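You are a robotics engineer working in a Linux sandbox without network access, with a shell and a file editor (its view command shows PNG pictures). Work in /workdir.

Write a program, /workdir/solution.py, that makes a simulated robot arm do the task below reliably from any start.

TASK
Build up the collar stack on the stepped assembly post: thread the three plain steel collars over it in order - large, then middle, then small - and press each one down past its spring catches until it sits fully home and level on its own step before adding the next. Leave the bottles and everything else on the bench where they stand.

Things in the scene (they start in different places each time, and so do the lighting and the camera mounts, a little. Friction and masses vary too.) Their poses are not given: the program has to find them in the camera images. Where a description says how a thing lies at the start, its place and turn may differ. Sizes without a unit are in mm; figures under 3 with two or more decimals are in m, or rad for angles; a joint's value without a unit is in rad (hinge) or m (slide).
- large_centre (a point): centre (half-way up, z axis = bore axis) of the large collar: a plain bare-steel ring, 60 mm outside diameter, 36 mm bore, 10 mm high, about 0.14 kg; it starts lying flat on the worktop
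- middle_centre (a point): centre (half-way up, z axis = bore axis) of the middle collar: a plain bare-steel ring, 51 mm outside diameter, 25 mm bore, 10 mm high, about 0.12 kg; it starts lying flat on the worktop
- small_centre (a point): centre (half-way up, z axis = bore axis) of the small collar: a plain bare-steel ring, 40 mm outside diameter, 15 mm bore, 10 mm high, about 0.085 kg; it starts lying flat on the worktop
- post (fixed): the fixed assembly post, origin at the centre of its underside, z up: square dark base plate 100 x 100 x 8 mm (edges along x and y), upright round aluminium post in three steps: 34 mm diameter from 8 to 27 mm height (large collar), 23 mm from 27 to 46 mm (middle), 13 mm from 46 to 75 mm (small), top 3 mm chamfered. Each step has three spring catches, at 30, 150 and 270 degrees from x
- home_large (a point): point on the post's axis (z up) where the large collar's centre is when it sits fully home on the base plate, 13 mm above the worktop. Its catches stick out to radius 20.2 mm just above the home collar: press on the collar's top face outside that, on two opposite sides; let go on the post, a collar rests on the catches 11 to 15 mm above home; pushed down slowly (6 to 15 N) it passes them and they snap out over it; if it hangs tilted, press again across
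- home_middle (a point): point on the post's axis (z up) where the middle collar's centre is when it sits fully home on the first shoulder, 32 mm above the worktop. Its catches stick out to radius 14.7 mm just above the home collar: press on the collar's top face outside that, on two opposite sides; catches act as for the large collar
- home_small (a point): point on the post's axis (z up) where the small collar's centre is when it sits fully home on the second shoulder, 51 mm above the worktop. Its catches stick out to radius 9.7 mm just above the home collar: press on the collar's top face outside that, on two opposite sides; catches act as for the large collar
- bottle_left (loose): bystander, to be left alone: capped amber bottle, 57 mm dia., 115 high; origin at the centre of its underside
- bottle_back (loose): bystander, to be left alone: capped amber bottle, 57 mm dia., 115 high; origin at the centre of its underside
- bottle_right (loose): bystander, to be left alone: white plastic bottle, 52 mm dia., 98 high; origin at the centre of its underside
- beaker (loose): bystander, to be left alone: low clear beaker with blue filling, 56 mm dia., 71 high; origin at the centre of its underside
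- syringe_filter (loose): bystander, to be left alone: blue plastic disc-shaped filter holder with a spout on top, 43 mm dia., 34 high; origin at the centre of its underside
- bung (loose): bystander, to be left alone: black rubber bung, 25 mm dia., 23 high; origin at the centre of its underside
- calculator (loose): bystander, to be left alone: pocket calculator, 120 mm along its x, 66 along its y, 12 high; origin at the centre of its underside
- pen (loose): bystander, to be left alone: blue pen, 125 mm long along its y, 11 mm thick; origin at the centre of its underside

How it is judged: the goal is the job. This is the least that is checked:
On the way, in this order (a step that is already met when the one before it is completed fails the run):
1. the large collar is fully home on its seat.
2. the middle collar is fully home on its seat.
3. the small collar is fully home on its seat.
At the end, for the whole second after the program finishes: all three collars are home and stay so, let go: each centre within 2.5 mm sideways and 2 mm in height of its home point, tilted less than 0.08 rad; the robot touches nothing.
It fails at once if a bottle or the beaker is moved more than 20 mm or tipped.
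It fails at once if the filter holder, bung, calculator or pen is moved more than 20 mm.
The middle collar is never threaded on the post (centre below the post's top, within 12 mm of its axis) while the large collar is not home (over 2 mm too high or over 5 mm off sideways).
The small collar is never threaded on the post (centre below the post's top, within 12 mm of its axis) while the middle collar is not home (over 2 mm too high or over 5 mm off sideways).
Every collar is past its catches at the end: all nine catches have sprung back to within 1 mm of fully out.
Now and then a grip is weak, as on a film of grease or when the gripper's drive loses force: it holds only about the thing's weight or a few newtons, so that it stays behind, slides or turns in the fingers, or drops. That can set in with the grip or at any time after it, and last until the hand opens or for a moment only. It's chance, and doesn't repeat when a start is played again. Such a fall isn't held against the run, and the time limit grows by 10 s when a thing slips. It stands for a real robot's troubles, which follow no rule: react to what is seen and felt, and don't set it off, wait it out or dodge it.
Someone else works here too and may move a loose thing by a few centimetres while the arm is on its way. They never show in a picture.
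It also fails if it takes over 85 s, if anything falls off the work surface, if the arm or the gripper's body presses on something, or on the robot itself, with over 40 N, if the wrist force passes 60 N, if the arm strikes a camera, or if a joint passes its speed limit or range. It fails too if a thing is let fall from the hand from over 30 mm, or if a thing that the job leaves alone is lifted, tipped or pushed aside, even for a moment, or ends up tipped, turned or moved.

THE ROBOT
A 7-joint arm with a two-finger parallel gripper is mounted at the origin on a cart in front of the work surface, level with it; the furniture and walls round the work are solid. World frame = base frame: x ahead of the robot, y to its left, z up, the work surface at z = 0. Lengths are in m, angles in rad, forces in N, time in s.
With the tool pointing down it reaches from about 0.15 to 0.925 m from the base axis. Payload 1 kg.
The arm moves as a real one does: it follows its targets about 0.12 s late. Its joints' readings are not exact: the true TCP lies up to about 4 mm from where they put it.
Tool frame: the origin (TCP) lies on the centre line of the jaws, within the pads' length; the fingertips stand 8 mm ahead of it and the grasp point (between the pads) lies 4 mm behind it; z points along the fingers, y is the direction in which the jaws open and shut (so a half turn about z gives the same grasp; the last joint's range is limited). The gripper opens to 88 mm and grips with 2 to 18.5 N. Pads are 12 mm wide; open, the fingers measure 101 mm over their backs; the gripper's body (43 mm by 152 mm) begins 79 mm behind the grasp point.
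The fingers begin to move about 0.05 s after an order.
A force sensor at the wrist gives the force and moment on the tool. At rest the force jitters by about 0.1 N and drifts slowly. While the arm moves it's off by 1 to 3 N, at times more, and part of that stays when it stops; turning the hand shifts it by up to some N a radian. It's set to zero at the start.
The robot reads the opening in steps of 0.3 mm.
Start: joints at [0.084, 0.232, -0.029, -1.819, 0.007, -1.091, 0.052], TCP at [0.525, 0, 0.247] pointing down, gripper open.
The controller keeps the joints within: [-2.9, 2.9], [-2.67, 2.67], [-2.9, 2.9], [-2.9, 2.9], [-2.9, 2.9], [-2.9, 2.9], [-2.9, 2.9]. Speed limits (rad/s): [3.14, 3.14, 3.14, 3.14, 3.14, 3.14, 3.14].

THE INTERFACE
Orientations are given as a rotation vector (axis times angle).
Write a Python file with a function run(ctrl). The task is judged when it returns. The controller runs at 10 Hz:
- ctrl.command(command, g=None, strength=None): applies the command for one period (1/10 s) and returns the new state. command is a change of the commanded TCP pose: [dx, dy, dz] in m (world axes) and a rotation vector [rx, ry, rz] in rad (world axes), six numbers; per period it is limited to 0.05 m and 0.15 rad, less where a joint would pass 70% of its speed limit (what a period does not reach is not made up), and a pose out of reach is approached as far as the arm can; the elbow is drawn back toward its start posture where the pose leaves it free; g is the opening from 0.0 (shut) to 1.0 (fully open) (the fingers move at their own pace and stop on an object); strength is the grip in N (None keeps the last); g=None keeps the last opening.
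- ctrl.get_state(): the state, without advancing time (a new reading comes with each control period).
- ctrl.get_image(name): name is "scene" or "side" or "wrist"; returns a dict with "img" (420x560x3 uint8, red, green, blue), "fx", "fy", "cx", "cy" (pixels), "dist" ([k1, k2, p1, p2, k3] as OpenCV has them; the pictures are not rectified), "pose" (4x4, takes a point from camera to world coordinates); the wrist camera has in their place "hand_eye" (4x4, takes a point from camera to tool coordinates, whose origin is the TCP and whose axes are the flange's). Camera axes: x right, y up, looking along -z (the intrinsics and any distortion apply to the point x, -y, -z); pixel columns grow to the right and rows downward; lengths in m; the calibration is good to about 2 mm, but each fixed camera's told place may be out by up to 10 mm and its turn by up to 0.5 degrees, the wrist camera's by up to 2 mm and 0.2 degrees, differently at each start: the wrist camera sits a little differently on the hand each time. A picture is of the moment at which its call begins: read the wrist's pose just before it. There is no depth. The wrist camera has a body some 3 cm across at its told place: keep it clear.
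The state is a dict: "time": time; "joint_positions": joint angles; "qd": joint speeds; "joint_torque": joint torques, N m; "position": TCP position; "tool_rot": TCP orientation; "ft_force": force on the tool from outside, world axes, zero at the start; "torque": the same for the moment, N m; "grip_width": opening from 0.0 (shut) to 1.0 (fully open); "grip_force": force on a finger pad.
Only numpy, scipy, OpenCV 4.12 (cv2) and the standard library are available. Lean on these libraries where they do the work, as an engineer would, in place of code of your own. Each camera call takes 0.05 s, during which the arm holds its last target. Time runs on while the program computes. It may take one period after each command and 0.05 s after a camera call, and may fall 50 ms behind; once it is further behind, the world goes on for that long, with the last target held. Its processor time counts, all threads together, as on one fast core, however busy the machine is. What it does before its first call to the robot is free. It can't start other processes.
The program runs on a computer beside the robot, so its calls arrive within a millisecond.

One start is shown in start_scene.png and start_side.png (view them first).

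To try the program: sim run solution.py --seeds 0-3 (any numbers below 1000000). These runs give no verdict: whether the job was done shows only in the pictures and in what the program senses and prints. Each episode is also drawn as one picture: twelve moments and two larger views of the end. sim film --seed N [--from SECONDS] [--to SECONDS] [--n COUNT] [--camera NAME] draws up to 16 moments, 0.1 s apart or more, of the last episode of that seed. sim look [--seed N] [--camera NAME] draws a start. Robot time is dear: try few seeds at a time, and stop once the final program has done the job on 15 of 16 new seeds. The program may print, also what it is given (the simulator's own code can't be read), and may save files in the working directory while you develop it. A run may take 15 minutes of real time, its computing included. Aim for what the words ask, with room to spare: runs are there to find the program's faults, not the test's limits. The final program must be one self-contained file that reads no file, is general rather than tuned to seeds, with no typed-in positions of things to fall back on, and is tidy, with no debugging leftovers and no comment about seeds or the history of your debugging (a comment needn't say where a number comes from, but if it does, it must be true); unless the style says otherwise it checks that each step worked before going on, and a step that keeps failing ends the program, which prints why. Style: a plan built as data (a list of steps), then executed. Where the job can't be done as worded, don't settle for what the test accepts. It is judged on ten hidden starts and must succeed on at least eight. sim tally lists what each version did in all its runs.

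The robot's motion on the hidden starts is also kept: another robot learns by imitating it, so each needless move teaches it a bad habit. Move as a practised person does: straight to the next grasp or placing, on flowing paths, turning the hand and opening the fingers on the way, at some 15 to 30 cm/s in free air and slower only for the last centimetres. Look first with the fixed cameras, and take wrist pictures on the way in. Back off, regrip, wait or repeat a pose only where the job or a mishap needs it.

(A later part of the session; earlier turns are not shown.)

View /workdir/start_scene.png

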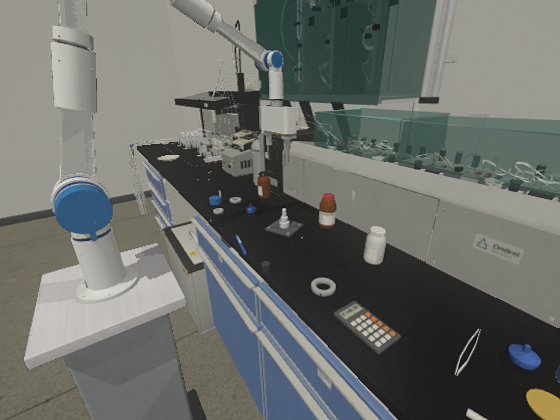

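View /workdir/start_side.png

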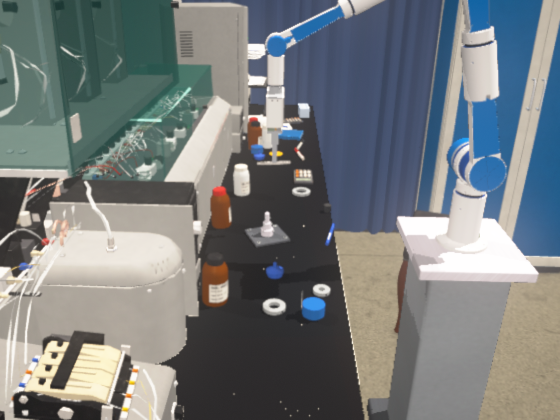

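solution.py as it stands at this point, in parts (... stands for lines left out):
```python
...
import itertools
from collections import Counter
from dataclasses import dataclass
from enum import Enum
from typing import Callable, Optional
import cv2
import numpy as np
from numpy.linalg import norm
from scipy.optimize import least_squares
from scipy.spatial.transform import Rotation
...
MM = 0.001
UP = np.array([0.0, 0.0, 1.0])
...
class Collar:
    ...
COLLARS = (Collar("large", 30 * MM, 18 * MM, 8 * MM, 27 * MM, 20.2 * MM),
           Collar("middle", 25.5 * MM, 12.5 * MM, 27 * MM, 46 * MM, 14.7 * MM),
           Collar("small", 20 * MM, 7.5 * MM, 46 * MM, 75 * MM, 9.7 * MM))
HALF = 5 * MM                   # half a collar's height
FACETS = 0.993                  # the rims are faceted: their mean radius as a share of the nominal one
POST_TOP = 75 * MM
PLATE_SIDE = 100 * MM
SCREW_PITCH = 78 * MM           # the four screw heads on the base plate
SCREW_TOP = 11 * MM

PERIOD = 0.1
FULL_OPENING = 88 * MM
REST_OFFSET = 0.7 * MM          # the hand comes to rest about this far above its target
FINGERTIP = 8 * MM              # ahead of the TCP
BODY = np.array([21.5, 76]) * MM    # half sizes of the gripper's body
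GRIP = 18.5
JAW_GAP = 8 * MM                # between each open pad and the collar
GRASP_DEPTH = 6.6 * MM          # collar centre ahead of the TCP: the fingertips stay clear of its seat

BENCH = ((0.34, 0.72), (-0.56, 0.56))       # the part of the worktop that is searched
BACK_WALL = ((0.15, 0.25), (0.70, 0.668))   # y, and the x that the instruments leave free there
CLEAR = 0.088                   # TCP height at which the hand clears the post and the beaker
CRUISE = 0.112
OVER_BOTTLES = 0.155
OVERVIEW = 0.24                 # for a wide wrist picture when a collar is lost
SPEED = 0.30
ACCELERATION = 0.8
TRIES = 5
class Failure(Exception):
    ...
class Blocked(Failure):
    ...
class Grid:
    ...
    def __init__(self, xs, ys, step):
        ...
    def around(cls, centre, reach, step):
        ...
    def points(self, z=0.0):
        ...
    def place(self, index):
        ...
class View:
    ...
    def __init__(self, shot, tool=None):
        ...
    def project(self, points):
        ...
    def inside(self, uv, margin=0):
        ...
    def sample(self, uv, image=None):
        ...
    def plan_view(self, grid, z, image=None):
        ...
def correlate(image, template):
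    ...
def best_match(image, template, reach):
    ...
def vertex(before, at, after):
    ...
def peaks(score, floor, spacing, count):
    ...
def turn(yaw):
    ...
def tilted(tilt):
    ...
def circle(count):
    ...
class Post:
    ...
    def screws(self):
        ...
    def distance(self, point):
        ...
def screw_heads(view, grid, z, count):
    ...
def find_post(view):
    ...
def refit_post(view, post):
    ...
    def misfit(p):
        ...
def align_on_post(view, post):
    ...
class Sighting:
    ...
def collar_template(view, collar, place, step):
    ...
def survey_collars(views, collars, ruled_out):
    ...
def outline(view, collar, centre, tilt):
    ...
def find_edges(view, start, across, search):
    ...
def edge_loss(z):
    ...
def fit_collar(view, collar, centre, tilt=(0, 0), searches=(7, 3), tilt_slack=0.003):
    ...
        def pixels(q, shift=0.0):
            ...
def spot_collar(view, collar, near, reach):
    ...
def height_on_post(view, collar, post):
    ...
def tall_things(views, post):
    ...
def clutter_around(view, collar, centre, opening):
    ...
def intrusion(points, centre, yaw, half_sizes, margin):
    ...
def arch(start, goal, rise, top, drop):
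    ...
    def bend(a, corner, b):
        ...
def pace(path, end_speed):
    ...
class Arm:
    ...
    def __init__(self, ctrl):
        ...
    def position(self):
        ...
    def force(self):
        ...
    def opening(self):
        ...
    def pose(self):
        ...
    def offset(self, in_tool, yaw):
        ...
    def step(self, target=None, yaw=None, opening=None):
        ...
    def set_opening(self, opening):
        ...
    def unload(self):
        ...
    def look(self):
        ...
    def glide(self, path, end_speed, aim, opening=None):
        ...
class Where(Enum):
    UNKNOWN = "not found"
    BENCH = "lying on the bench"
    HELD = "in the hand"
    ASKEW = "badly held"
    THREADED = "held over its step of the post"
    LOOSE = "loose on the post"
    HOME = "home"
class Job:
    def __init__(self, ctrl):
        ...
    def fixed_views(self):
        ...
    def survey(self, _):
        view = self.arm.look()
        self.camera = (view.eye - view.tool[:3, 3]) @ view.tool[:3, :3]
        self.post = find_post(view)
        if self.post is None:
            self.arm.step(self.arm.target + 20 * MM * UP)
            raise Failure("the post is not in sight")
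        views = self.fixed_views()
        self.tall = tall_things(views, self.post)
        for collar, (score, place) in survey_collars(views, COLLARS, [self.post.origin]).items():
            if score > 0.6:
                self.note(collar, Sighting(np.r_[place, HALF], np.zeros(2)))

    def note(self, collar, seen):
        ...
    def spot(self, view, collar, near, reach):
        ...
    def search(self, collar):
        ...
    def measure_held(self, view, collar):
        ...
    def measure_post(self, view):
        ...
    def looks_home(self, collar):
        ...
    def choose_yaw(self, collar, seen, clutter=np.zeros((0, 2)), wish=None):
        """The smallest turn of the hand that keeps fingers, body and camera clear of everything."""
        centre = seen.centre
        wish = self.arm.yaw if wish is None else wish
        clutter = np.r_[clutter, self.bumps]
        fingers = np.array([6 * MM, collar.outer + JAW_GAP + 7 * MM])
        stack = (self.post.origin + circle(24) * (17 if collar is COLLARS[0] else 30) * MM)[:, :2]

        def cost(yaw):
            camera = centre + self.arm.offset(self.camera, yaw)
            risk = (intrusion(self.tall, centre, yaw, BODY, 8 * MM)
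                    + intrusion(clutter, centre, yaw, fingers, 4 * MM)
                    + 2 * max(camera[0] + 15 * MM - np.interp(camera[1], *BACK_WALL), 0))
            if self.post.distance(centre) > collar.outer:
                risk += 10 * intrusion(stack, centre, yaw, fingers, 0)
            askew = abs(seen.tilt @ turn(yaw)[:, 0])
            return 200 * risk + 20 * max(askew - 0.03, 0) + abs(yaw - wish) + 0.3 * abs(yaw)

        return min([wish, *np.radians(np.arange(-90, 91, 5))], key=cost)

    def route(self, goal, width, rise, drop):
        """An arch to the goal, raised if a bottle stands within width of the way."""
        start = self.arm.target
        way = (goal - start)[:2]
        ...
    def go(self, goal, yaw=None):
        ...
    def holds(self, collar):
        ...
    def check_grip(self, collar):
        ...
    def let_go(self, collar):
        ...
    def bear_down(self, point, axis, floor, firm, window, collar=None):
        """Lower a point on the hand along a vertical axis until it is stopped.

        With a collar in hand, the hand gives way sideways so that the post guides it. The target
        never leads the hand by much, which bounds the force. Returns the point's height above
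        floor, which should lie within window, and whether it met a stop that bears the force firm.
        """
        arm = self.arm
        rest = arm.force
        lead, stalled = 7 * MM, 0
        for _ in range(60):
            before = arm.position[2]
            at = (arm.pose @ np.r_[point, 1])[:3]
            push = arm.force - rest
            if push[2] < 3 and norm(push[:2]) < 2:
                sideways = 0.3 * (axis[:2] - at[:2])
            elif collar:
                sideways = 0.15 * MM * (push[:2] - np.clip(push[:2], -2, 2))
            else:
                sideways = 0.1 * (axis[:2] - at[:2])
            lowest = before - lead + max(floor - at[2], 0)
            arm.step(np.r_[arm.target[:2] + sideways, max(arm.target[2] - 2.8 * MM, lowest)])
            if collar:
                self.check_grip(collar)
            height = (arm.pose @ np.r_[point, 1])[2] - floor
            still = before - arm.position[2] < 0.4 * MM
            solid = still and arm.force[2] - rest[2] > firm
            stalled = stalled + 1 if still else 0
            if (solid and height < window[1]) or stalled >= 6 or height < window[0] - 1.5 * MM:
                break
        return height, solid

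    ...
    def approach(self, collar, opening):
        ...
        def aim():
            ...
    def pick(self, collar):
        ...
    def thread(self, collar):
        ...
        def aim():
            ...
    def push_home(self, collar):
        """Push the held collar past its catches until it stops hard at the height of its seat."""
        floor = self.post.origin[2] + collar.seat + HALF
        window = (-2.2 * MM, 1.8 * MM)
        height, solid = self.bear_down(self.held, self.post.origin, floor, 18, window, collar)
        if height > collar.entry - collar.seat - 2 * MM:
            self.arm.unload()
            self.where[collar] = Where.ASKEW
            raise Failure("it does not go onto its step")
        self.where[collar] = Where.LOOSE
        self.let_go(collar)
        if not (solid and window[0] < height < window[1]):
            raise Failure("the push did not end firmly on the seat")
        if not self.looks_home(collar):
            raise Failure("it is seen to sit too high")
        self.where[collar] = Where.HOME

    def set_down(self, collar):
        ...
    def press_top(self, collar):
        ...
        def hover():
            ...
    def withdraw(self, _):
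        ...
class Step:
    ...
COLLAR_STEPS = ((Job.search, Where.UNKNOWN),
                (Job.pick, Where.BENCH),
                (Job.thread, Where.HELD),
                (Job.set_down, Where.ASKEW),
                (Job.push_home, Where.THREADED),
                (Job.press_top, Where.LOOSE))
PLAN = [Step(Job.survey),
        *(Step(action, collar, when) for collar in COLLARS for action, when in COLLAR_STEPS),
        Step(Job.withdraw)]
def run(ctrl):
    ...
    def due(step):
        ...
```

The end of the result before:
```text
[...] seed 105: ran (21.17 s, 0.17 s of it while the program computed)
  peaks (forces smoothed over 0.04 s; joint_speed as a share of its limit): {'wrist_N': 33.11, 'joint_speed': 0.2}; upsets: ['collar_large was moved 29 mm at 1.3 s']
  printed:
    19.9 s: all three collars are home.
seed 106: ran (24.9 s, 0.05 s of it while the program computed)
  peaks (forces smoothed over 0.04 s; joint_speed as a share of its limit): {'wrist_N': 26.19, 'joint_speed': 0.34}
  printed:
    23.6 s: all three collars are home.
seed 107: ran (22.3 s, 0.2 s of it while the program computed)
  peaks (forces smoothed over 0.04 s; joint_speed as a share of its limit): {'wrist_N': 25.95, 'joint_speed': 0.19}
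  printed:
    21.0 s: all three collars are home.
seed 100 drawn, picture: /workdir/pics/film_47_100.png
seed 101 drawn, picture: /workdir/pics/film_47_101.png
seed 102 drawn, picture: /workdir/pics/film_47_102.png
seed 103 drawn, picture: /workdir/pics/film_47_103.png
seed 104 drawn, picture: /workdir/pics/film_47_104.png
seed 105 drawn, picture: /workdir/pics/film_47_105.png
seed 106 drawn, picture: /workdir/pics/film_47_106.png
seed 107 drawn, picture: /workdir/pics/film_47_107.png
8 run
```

```bash
cd /workdir; sim film --seed 103 --from 17.2 --to 21.7 --n 16 --camera wrist; cat > sheet.py <<'E'
import cv2,numpy as np,sys,glob
T=[]
for s in sys.argv[1:]:
    I=cv2.imread(sorted(glob.glob(f'pics/film_*_{s}.png'))[-1])
    a=I[675+130:675+390,200:500];b=I[675+150:675+410,770:1000]
    t=cv2.convertScaleAbs(np.hstack([a,b]),alpha=1.5);cv2.putText(t,s,(5,20),0,.7,(0,255,255),2);T.append(t)
T+=[T[0]*0]*3
cv2.imwrite('d/t.png',np.vstack([np.hstack(T[k:k+3]) for k in range(0,len(sys.argv)-1,3)]))
E
python3 sheet.py 100 101 102 103 104 105 106 107; ls pics | grep part
```

View /workdir/d/t.png

```text
picture: /workdir/pics/part_1_103.png
part_0_0.png
part_1_103.png
```

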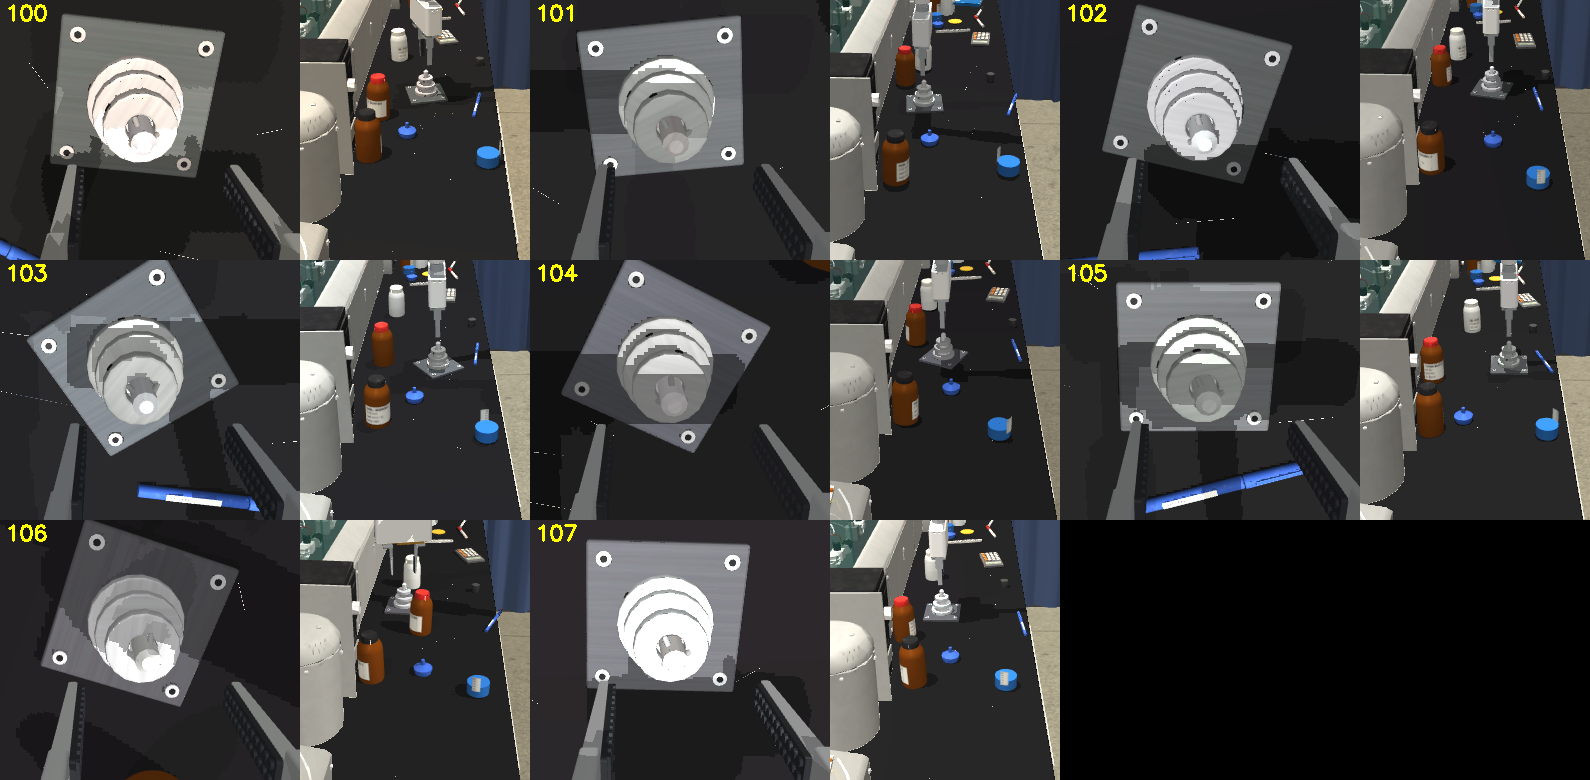

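View /workdir/pics/part_1_103.png

```bash
cd /workdir; sim film --seed 106 --n 16 --camera side; sim film --seed 106 --n 2 --camera side; python3 -c "
import cv2,glob
for f in sorted(glob.glob('pics/part_*106.png')):print(f,cv2.imread(f).shape)"
```

View /workdir/pics/part_2_106.png

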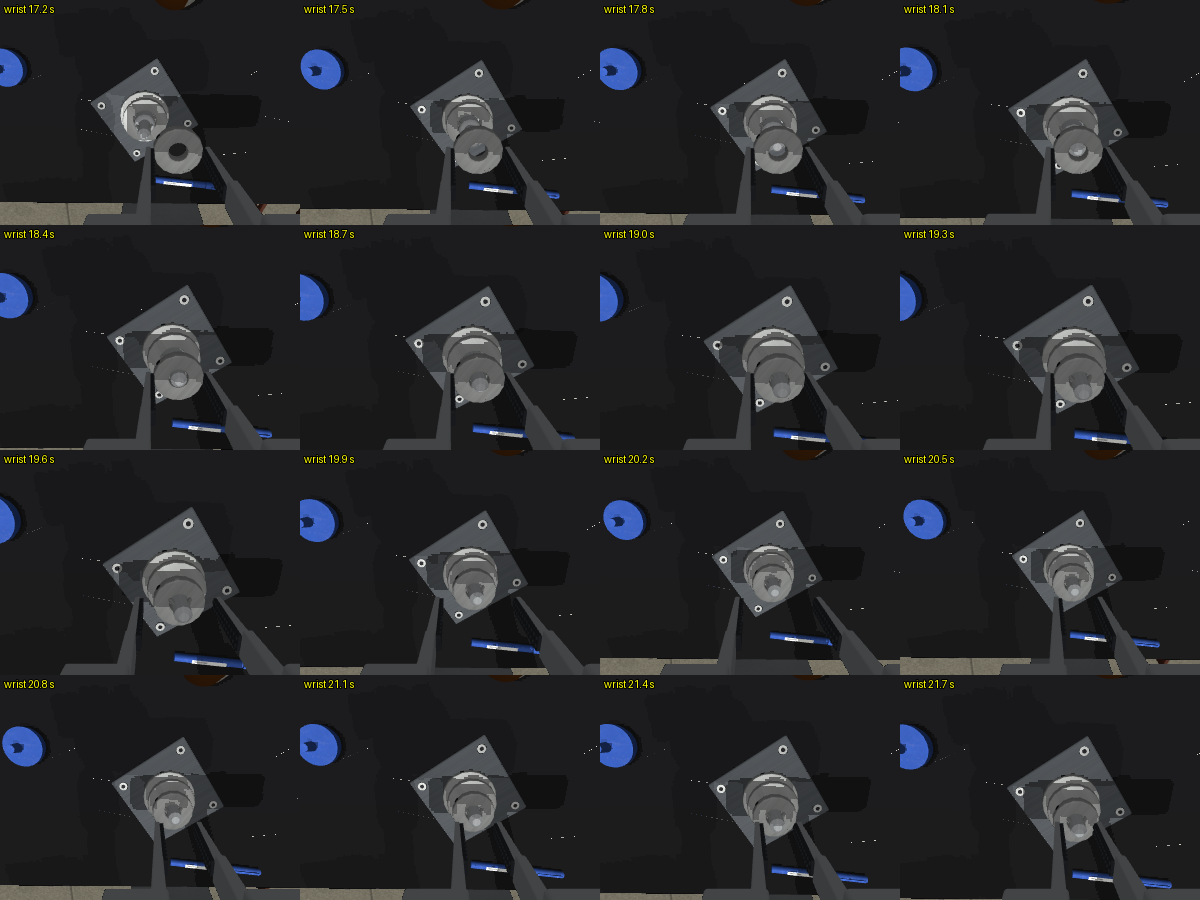

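```text
picture: /workdir/pics/part_2_106.png
picture: /workdir/pics/part_3_106.png
pics/part_2_106.png (900, 1200, 3)
pics/part_3_106.png (450, 1200, 3)
```

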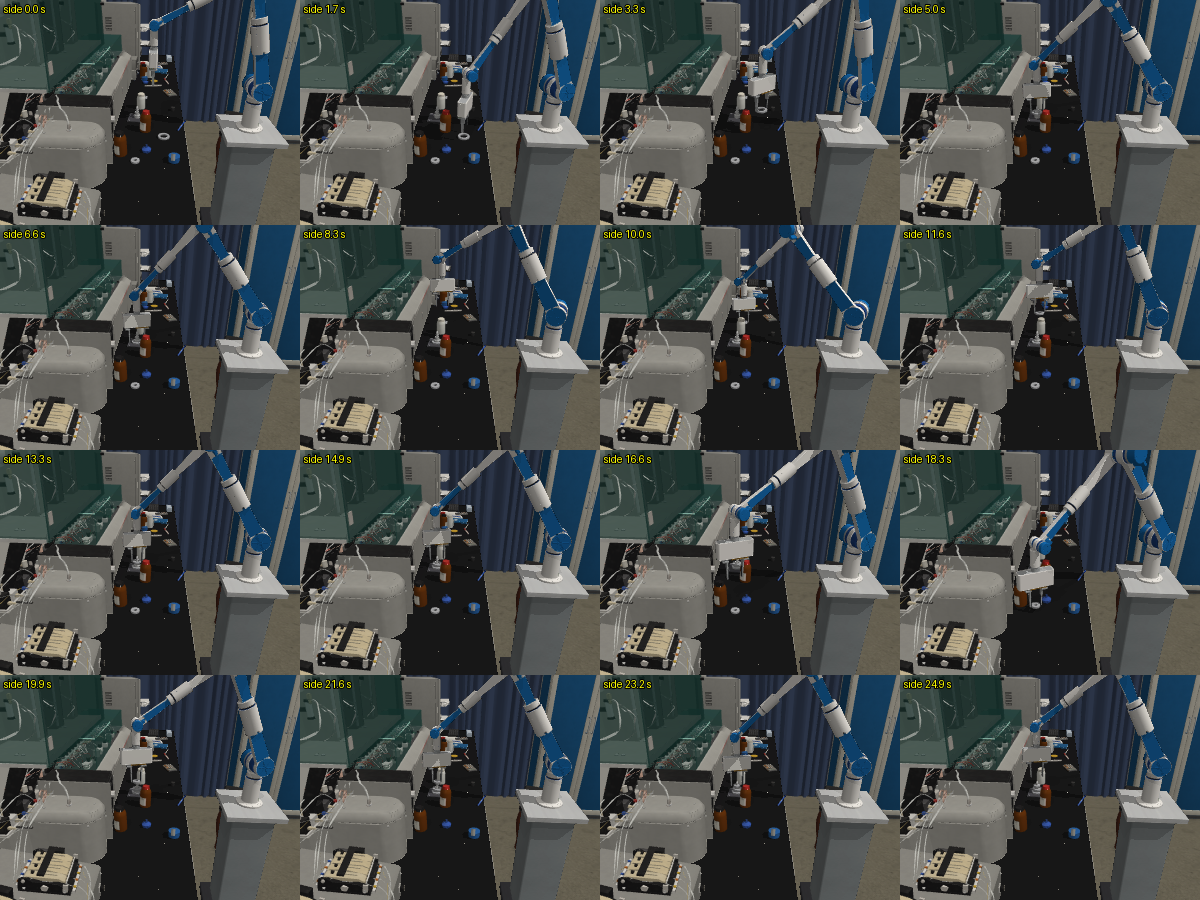

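```bash
cd /workdir; sim run dev.py --seeds 103,106 || (sim run dev.py --seeds 103; sim run dev.py --seeds 106)
cat > t11.py <<'E'
from solution import *
import pickle,glob
def tool(s):
    T=np.eye(4);T[:3,:3]=Rotation.from_rotvec(s['tool_rot']).as_matrix();T[:3,3]=s['position'];return T
T=[]
def add(f,pick):
    D=pickle.load(open(f,'rb'));L=[(s,im) for n,st,s,im in D['I'] if n=='wrist']
    s,im=pick(L);v=View(im,tool(s));g=Grid((.45,.80),(s['position'][1]-.2,s['position'][1]+.2),.0007)
    uv=v.project(g.points(0));I=v.sample(uv,im['img'])[...,::-1].copy();I[~v.inside(uv)]=0
    I=I[::-1,::-1].copy()
    for x in(.66,.68,.70,.72,.74):r=int((.8-x)/.0007);cv2.line(I,(0,r),(30,r),(0,255,255));cv2.putText(I,str(x),(32,r+4),0,.45,(0,255,255))
    print(f,s['position'],v.eye);T.append(I[:500,:570])
add('d/r_219413432.pkl',lambda L:max(L,key=lambda l:l[0]['position'][0]+l[0]['position'][2]*.3-abs(l[0]['position'][1])*.1))
add('d/r_219413432.pkl',lambda L:max(L,key=lambda l:l[0]['position'][1]+l[0]['position'][2]*.5))
add('d/r_219303033.pkl',lambda L:max(L,key=lambda l:l[0]['position'][1]+l[0]['position'][2]*.8))
for f in sorted(glob.glob('d/r_*'))[-2:]:add(f,lambda L:L[0])
add('d/r_220196621.pkl',lambda L:max(L,key=lambda l:l[0]['position'][0]+l[0]['position'][2]*.3))
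cv2.imwrite('d/t.png',np.vstack([np.hstack(T[:3]),np.hstack(T[3:])]))
E
python3 t11.py
```

View /workdir/d/t.png

```text
seed 103: ran (21.31 s, 0.06 s of it while the program computed)
  peaks (forces smoothed over 0.04 s; joint_speed as a share of its limit): {'wrist_N': 33.3, 'joint_speed': 0.2}; upsets: ['collar_large was moved 18 mm at 0.8 s']
  printed:
      0.0-2.4 pick large at [431.7 234.    5.4] yaw 0 sup 0.94 w 57.9
      2.4-4.5 thread large held [-0.1  1.9  7.3] tilt 0.01 post [496.5  44.2  -0.5] yaw 0 err [0.4 0.1]
         push_home large: h 0.4 solid True Fz 0 1 0 0 11 17 1 2 4 -1 22 32 lat 7
         seen h 0
      6.1-8.7 pick middle at [474.4 366.1   5.3] yaw 0 sup 0.96 w 50.2
      8.7-11.2 thread middle held [-0.4  1.8  7.1] tilt 0.00 post [496.5  44.3  -0.3] yaw 0 err [0.1 0. ]
         push_home middle: h 0.2 solid True Fz 0 0 0 0 10 6 1 3 1 2 22 lat 5
         seen h -2
      12.6-15.3 pick small at [ 489.6 -294.     4.8] yaw 0 sup 0.98 w 39.2
      15.3-17.6 thread small held [-0.6  1.9  7.2] tilt 0.00 post [496.5  44.3  -0.5] yaw 0 err [ 1.2 -0.7]
         push_home small: h -0.4 solid True Fz -0 0 -0 -0 0 0 -0 2 8 2 1 -1 0 16 27 lat 8
         seen h -1
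    20.0 s: all three collars are home.
    /workdir/d/r_220982013.pkl
seed 106: ran (24.7 s, 0.05 s of it while the program computed)
  peaks (forces smoothed over 0.04 s; joint_speed as a share of its limit): {'wrist_N': 26.27, 'joint_speed': 0.34}
  printed:
      0.0-2.3 pick large at [460.5 140.2   6.3] yaw -15 sup 0.95 w 58.9
      2.3-5.0 thread large held [-0.   1.2  7.6] tilt 0.01 post [611.9 -56.8   0.1] yaw -75 err [0.9 0.2]
         push_home large: h 0.1 solid True Fz -1 -0 -0 -0 8 14 5 7 1 3 8 16 24 lat 8
         seen h 0
      6.6-9.8 pick middle at [ 596.5 -367.2    6. ] yaw -75 sup 0.97 w 49.9
      9.8-12.8 thread middle held [0.1 1.1 6.9] tilt 0.00 post [611.8 -56.8   0. ] yaw -75 err [0.4 0.1]
         push_home middle: h 0.8 solid True Fz 0 0 -0 5 9 8 1 1 2 -0 16 24 lat 6
         seen h 1
      14.3-17.8 pick small at [581.1 354.2   5.9] yaw -65 sup 0.99 w 38.9
      17.8-20.9 thread small held [0.4 1.2 6.6] tilt 0.00 post [611.9 -56.6   0.1] yaw -75 err [0.4 0.6]
         push_home small: h 1.0 solid True Fz 0 1 1 0 0 1 0 6 9 1 1 1 0 12 21 lat 6
         seen h 0
    23.4 s: all three collars are home.
    /workdir/d/r_221030052.pkl
seed 103 drawn, picture: /workdir/pics/film_49_103.png
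seed 106 drawn, picture: /workdir/pics/film_49_106.png
2 run
d/r_219413432.pkl [0.58828703 0.04055699 0.15367347] [0.65934017 0.08105371 0.29330268]
d/r_219413432.pkl [0.57926795 0.41031959 0.10383043] [0.650524   0.45083253 0.24335148]
d/r_219303033.pkl [0.5542769  0.41277207 0.08820203] [0.63341128 0.43331083 0.2278456 ]
d/r_220982013.pkl [5.24575397e-01 6.64895146e-05 2.45783172e-01] [0.60420268 0.02073884 0.38512565]
d/r_221030052.pkl [5.24571919e-01 6.97237353e-05 2.45779224e-01] [0.60420127 0.02074254 0.38512367]
d/r_220196621.pkl [ 0.61342668 -0.17144338  0.08869561] [ 0.68049338 -0.12474782  0.22836015]
```

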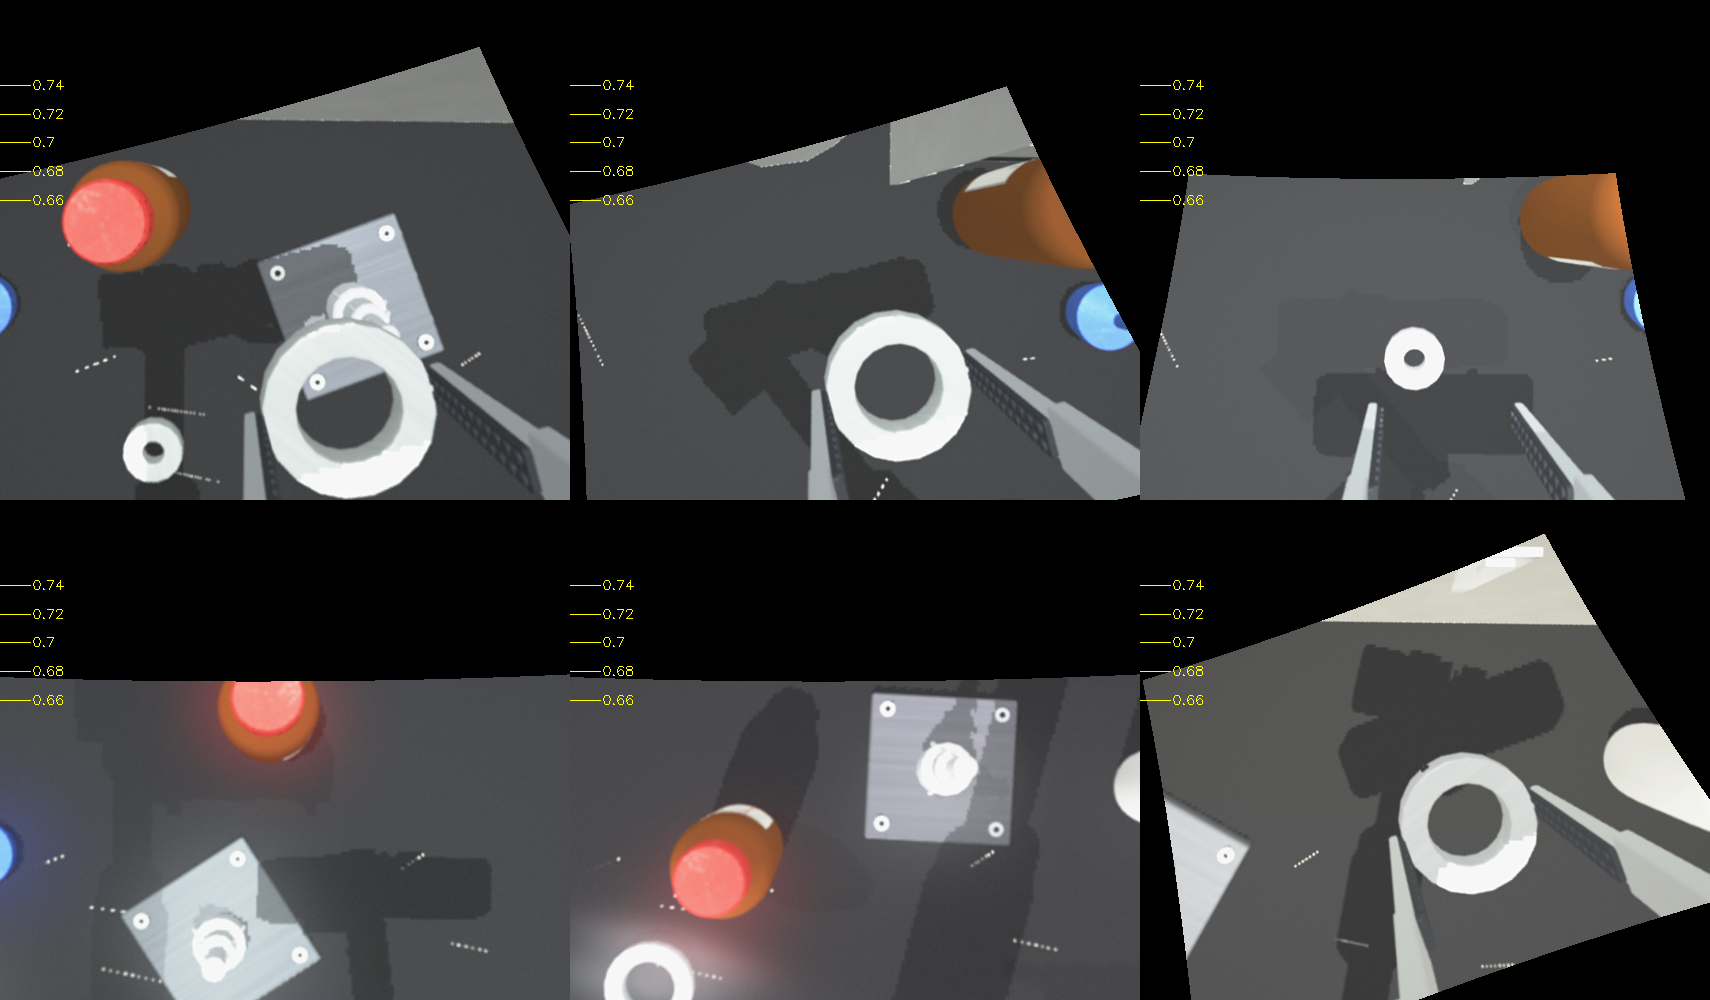

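```bash
cd /workdir; python3 - <<'E'
s=open('solution.py').read()
def rep(a,b):
    global s
    assert s.count(a)==1,a
    s=s.replace(a,b)
rep("BACK_WALL = ((0.15, 0.25), (0.70, 0.668))  ","BACK_WALL = ((0.20, 0.27), (0.703, 0.658)) ")
rep('''
        def cost(yaw):
            camera = centre + self.arm.offset(self.camera, yaw)
''','''        way = np.linspace(self.arm.target, centre, 12)[:, None, :2]
        body = BODY * [[1, 1], [1, -1], [-1, 1], [-1, -1]]
        outermost = np.r_[body, self.camera[:2] * [1, -1] + CAMERA_RADIUS * circle(8)[:, :2]]

        def cost(yaw):
            swept = way + outermost @ turn(yaw).T
''')
rep("2 * max(camera[0] + 15 * MM - np.interp(camera[1], *BACK_WALL), 0))","2 * np.max(swept[..., 0] - np.interp(swept[..., 1], *BACK_WALL), initial=0))")
rep("GRIP = 18.5","CAMERA_RADIUS = 15 * MM\nGRIP = 18.5")
rep("            self.arm.step(self.arm.target + 20 * MM * UP)\n","            self.go(self.arm.target + np.array([15, 0, 30]) * MM)\n")
rep("return min([wish, *np.radians(np.arange(-90, 91, 5))], key=cost)","return min([wish, *np.radians(np.arange(-90, 91, 5))], key=cost)")
open('solution.py','w').write(s)
E
python3 - <<'E'
import sys;sys.path.insert(0,'/workdir')
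from solution import *
import time
class C:
    def get_state(s):return dict(position=np.array([.55,0,.05]))
j=Job(C());j.post=Post(np.array([.55,0,0]),0);j.tall=np.zeros((0,2));j.camera=np.array([.0794,-.0207,-.139])
for p in((.5,.4),(.56,.4),(.58,.41),(.6,.4),(.58,.33),(.6,-.2),(.62,-.2),(.64,-.2)):
    t=time.process_time();print(p,round(j.choose_yaw(COLLARS[0],Sighting(np.r_[p,.005],np.zeros(2)))*57.3),time.process_time()-t)
print(pace(arch(np.array([.525,0,.247]),np.array([.54,0,.277]),CLEAR,.277,CLEAR),.04))
E
md5sum solution.py; sim run solution.py --seeds 200-207
```

```text
(0.5, 0.4) 0 0.011978522000000158
(0.56, 0.4) 0 0.010263420999999884
(0.58, 0.41) 25 0.009115286000000111
(0.6, 0.4) 40 0.010932445999999985
(0.58, 0.33) 25 0.00874860299999991
(0.6, -0.2) 0 0.011592407999999832
(0.62, -0.2) 20 0.011006527000000155
(0.64, -0.2) 40 0.00983135199999996
[[0.52507462 0.         0.2525194 ]
 [0.52598382 0.         0.2647172 ]
 [0.52913228 0.         0.27487904]
 [0.53523549 0.         0.277     ]
 [0.54       0.         0.277     ]]
51aaf6ce3bb8c603149c2d89cc1b36e7  solution.py
seed 200: ran (22.01 s, 0.06 s of it while the program computed)
  peaks (forces smoothed over 0.04 s; joint_speed as a share of its limit): {'wrist_N': 28.24, 'joint_speed': 0.21}
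  printed:
    20.7 s: all three collars are home.
seed 201: ran (24.47 s, 0.07 s of it while the program computed)
  peaks (forces smoothed over 0.04 s; joint_speed as a share of its limit): {'wrist_N': 35.12, 'joint_speed': 0.2}
  printed:
    19.5 s, push_home the small collar: the push did not end firmly on the seat
    23.2 s: all three collars are home.
seed 202: ran (21.2 s, 0.05 s of it while the program computed)
  peaks (forces smoothed over 0.04 s; joint_speed as a share of its limit): {'wrist_N': 31.96, 'joint_speed': 0.21}
  printed:
    19.9 s: all three collars are home.
seed 203: ran (21.96 s, 0.06 s of it while the program computed)
  peaks (forces smoothed over 0.04 s; joint_speed as a share of its limit): {'wrist_N': 24.7, 'joint_speed': 0.18}; upsets: ['collar_large was moved 23 mm at 1.2 s']
  printed:
    20.7 s: all three collars are home.
seed 204: ran (22.02 s, 0.17 s of it while the program computed)
  peaks (forces smoothed over 0.04 s; joint_speed as a share of its limit): {'wrist_N': 29.94, 'joint_speed': 0.2}
  printed:
    20.7 s: all three collars are home.
seed 205: ran (22.38 s, 0.08 s of it while the program computed)
  peaks (forces smoothed over 0.04 s; joint_speed as a share of its limit): {'wrist_N': 23.5, 'joint_speed': 0.55}; upsets: ['collar_large was moved 21 mm at 1.3 s']
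  printed:
    21.1 s: all three collars are home.
seed 206: ran (25.58 s, 0.18 s of it while the program computed)
  peaks (forces smoothed over 0.04 s; joint_speed as a share of its limit): {'wrist_N': 27.09, 'joint_speed': 0.3}; upsets: ['collar_large was moved 22 mm at 1.7 s']
  printed:
    8.3 s, push_home the large collar: the push did not end firmly on the seat
    24.3 s: all three collars are home.
seed 207: ran (23.9 s, 0.15 s of it while the program computed)
  peaks (forces smoothed over 0.04 s; joint_speed as a share of its limit): {'wrist_N': 29.72, 'joint_speed': 0.19}; upsets: ['collar_large was moved 16 mm at 1.2 s']
  printed:
    10.4 s, thread the middle collar: it slipped out of the fingers
    22.6 s: all three collars are home.
seed 200 drawn, picture: /workdir/pics/film_57_200.png
seed 201 drawn, picture: /workdir/pics/film_57_201.png
seed 202 drawn, picture: /workdir/pics/film_57_202.png
seed 203 drawn, picture: /workdir/pics/film_57_203.png
seed 204 drawn, picture: /workdir/pics/film_57_204.png
seed 205 drawn, picture: /workdir/pics/film_57_205.png
seed 206 drawn, picture: /workdir/pics/film_57_206.png
seed 207 drawn, picture: /workdir/pics/film_57_207.png
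8 run
```

```bash
cd /workdir; python3 sheet.py 200 201 202 203 204 205 206 207; cp d/t.png d/sheetA.png; sim film --seed 201 --from 18.7 --to 19.6 --n 4 --camera wrist; sim film --seed 206 --from 7.5 --to 8.4 --n 4 --camera wrist; python3 -c "
import cv2,glob,numpy as np
R=[]
for s in (201,206):
    I=cv2.imread(sorted(glob.glob('pics/part_*_%d.png'%s))[-1]);print(I.shape)
    R.append(np.hstack([I[y+170:y+450,x+220:x+500] for y in (0,450) for x in (0,600)]))
cv2.imwrite('d/t.png',cv2.convertScaleAbs(cv2.resize(np.vstack(R),None,fx=1.5,fy=1.5),alpha=1.4))"
cat solution.py tail.py > dev.py; sim run dev.py --seeds 201,206
```

View /workdir/d/t.png

```text
picture: /workdir/pics/part_4_201.png
picture: /workdir/pics/part_5_206.png
(900, 1200, 3)
(900, 1200, 3)
seed 201: ran (21.21 s, 0.06 s of it while the program computed)
  peaks (forces smoothed over 0.04 s; joint_speed as a share of its limit): {'wrist_N': 31.11, 'joint_speed': 0.2}
  printed:
      0.0-2.6 pick large at [526.6 298.5   5.1] yaw 0 sup 0.96 w 59.2
      2.6-5.2 thread large held [-0.3  0.7  7.4] tilt 0.01 post [506.7 -28.9  -0.8] yaw 0 err [ 0.1 -0. ]
         push_home large: h 0.1 solid True Fz -0 -0 -0 3 14 4 7 -0 3 3 24 lat 4
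         seen h -1
      6.6-9.4 pick middle at [ 430.4 -357.7    4.6] yaw 0 sup 0.94 w 49.9
      9.4-11.9 thread middle held [-0.6  0.7  7.2] tilt 0.01 post [506.9 -29.1  -0.9] yaw 0 err [ 0.5 -0.1]
         push_home middle: h -0.0 solid True Fz -0 -0 -0 5 11 6 -1 2 -1 14 28 lat 8
         seen h -2
      13.3-15.6 pick small at [447.2 163.2   4.5] yaw 0 sup 1.00 w 38.9
      15.6-17.5 thread small held [-0.7  0.7  7.7] tilt 0.00 post [506.9 -29.   -0.9] yaw 0 err [ 0.9 -0.5]
         push_home small: h -0.6 solid True Fz 0 1 1 0 1 1 0 5 9 1 2 2 -1 17 29 lat 7
         seen h -1
    19.9 s: all three collars are home.
    /workdir/d/r_221670792.pkl
seed 206: ran (22.86 s, 0.06 s of it while the program computed)
  peaks (forces smoothed over 0.04 s; joint_speed as a share of its limit): {'wrist_N': 26.77, 'joint_speed': 0.3}; upsets: ['collar_large was moved 22 mm at 1.5 s']
  printed:
      0.0-3.1 pick large at [604.7 397.3   4. ] yaw 40 sup 1.00 w 58.5
      3.1-6.5 thread large held [0.1 0.8 6. ] tilt 0.01 post [587.5 -52.7  -1.4] yaw 40 err [ 0.5 -0.2]
         push_home large: h 0.7 solid True Fz 0 0 0 1 10 12 7 7 7 5 2 17 27 lat 6
         seen h 1
      8.2-10.6 pick middle at [468.  147.5   3.7] yaw 40 sup 0.98 w 50.5
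      10.6-12.7 thread middle held [-0.1  0.8  6.2] tilt 0.00 post [587.4 -52.8  -1.5] yaw 40 err [0.8 0.3]
         push_home middle: h 0.9 solid True Fz -1 -1 -1 0 8 13 2 1 1 -2 14 23 lat 5
         seen h 0
      14.3-16.9 pick small at [ 494.1 -352.7    3.5] yaw 40 sup 0.97 w 39.2
      16.9-19.1 thread small held [-0.4  0.9  6. ] tilt 0.00 post [587.6 -52.6  -1.2] yaw 40 err [2.  0.5]
         push_home small: h 0.4 solid True Fz -1 0 -0 -0 0 -0 -0 6 9 -1 1 1 -0 12 23 lat 7
         seen h -1
    21.6 s: all three collars are home.
    /workdir/d/r_221693737.pkl
seed 201 drawn, picture: /workdir/pics/film_59_201.png
seed 206 drawn, picture: /workdir/pics/film_59_206.png
2 run
```

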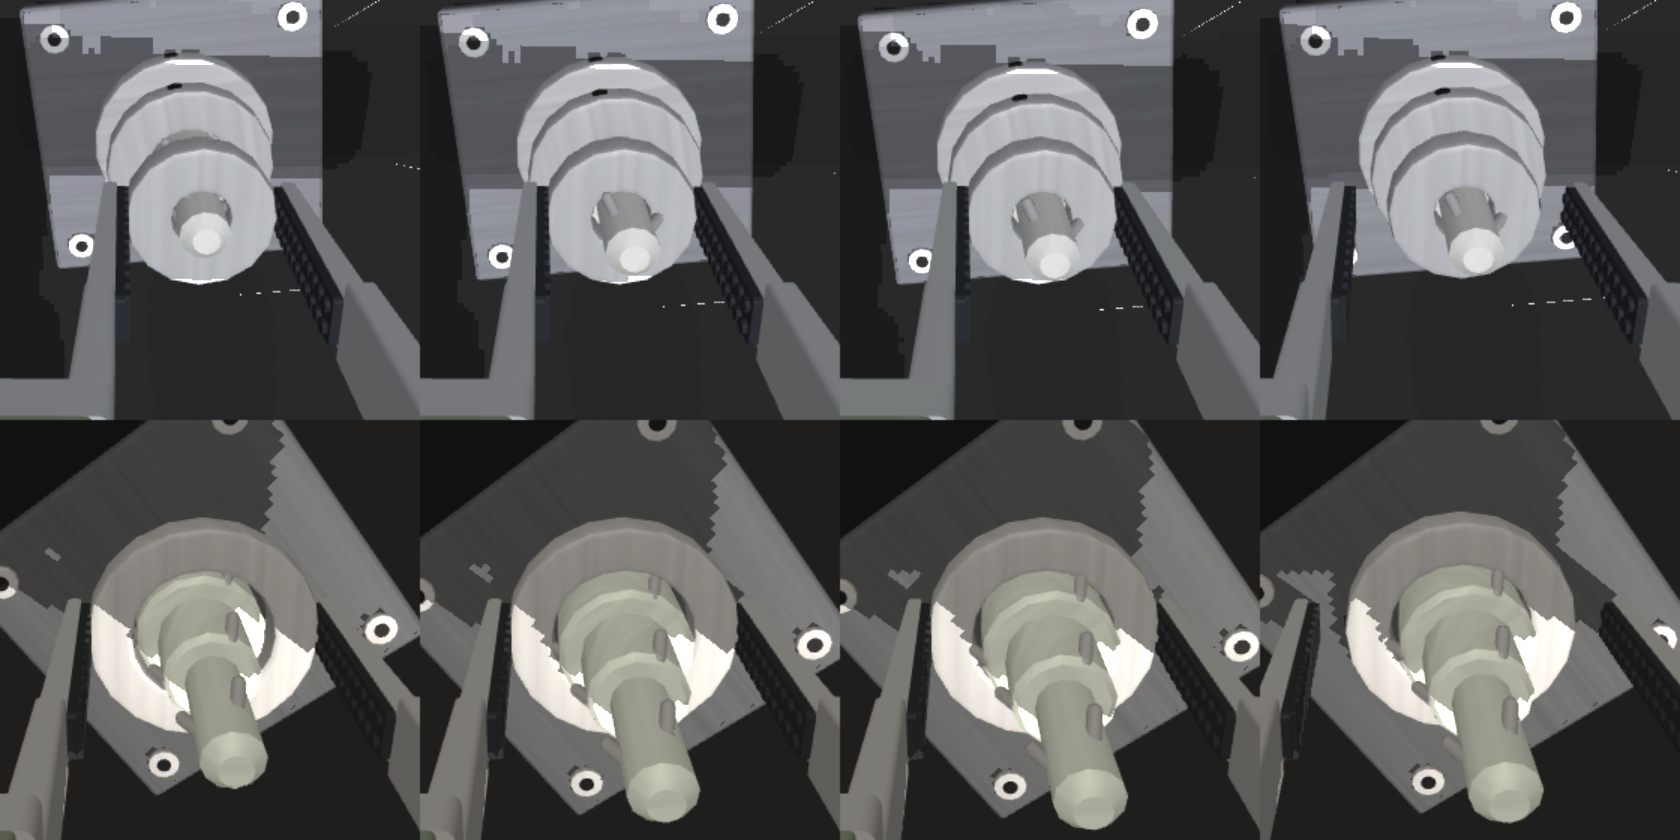

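```bash
cd /workdir; python3 - <<'E'
s=open('solution.py').read()
def rep(a,b):
    global s
    assert s.count(a)==1,a
    s=s.replace(a,b)
rep("solid = still and arm.force[2] - rest[2] > firm","solid = (still or height < -MM) and arm.force[2] - rest[2] > firm")
rep("window = (-2.2 * MM, 1.8 * MM)","window = (-3.5 * MM, 2 * MM)")
rep('''        if not (solid and window[0] < height < window[1]):
            raise Failure("the push did not end firmly on the seat")
''','''        if not (solid and height < window[1]):
            raise Failure("the push ended %+.1f mm from the seat with %.0f N" % (height / MM, force))
''')
rep('''        if height > collar.entry - collar.seat - 2 * MM:''','''        force = self.arm.force[2]
        if height > collar.entry - collar.seat - 2 * MM:''')
open('solution.py','w').write(s)
E
md5sum solution.py; sim run solution.py --seeds 300-307 | grep -v drawn
```

```text
952eaac8972ae465cec3828ae2349e35  solution.py
seed 300: ran (21.87 s, 0.07 s of it while the program computed)
  peaks (forces smoothed over 0.04 s; joint_speed as a share of its limit): {'wrist_N': 30.88, 'joint_speed': 0.33}; upsets: ['collar_large was moved 15 mm at 0.8 s']
  printed:
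    20.6 s: all three collars are home.
seed 301: ran (22.37 s, 0.07 s of it while the program computed)
  peaks (forces smoothed over 0.04 s; joint_speed as a share of its limit): {'wrist_N': 35.9, 'joint_speed': 0.4}; upsets: ['collar_large was moved 23 mm at 1.3 s']
  printed:
    21.1 s: all three collars are home.
seed 302: ran (21.97 s, 0.07 s of it while the program computed)
  peaks (forces smoothed over 0.04 s; joint_speed as a share of its limit): {'wrist_N': 28.73, 'joint_speed': 0.23}; upsets: ['collar_large was moved 35 mm at 0.7 s']
  printed:
    20.7 s: all three collars are home.
seed 303: ran (22.47 s, 0.07 s of it while the program computed)
  peaks (forces smoothed over 0.04 s; joint_speed as a share of its limit): {'wrist_N': 35.0, 'joint_speed': 0.34}
  printed:
    21.2 s: all three collars are home.
seed 304: ran (24.57 s, 0.07 s of it while the program computed)
  peaks (forces smoothed over 0.04 s; joint_speed as a share of its limit): {'wrist_N': 23.28, 'joint_speed': 0.24}
  printed:
    19.5 s, push_home the small collar: the push ended -5.1 mm from the seat with 7 N
    23.3 s: all three collars are home.
seed 305: ran (22.27 s, 0.07 s of it while the program computed)
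  peaks (forces smoothed over 0.04 s; joint_speed as a share of its limit): {'wrist_N': 27.58, 'joint_speed': 0.2}; upsets: ['collar_large was moved 32 mm at 1.0 s']
  printed:
    21.0 s: all three collars are home.
seed 306: ran (21.43 s, 0.08 s of it while the program computed)
  peaks (forces smoothed over 0.04 s; joint_speed as a share of its limit): {'wrist_N': 34.6, 'joint_speed': 0.3}; upsets: ['collar_large was moved 31 mm at 1.1 s']
  printed:
    20.1 s: all three collars are home.
seed 307: ran (23.23 s, 0.08 s of it while the program computed)
  peaks (forces smoothed over 0.04 s; joint_speed as a share of its limit): {'wrist_N': 30.64, 'joint_speed': 0.19}
  printed:
    9.7 s, thread the middle collar: it is sliding out of the fingers
    21.9 s: all three collars are home.
8 run
```

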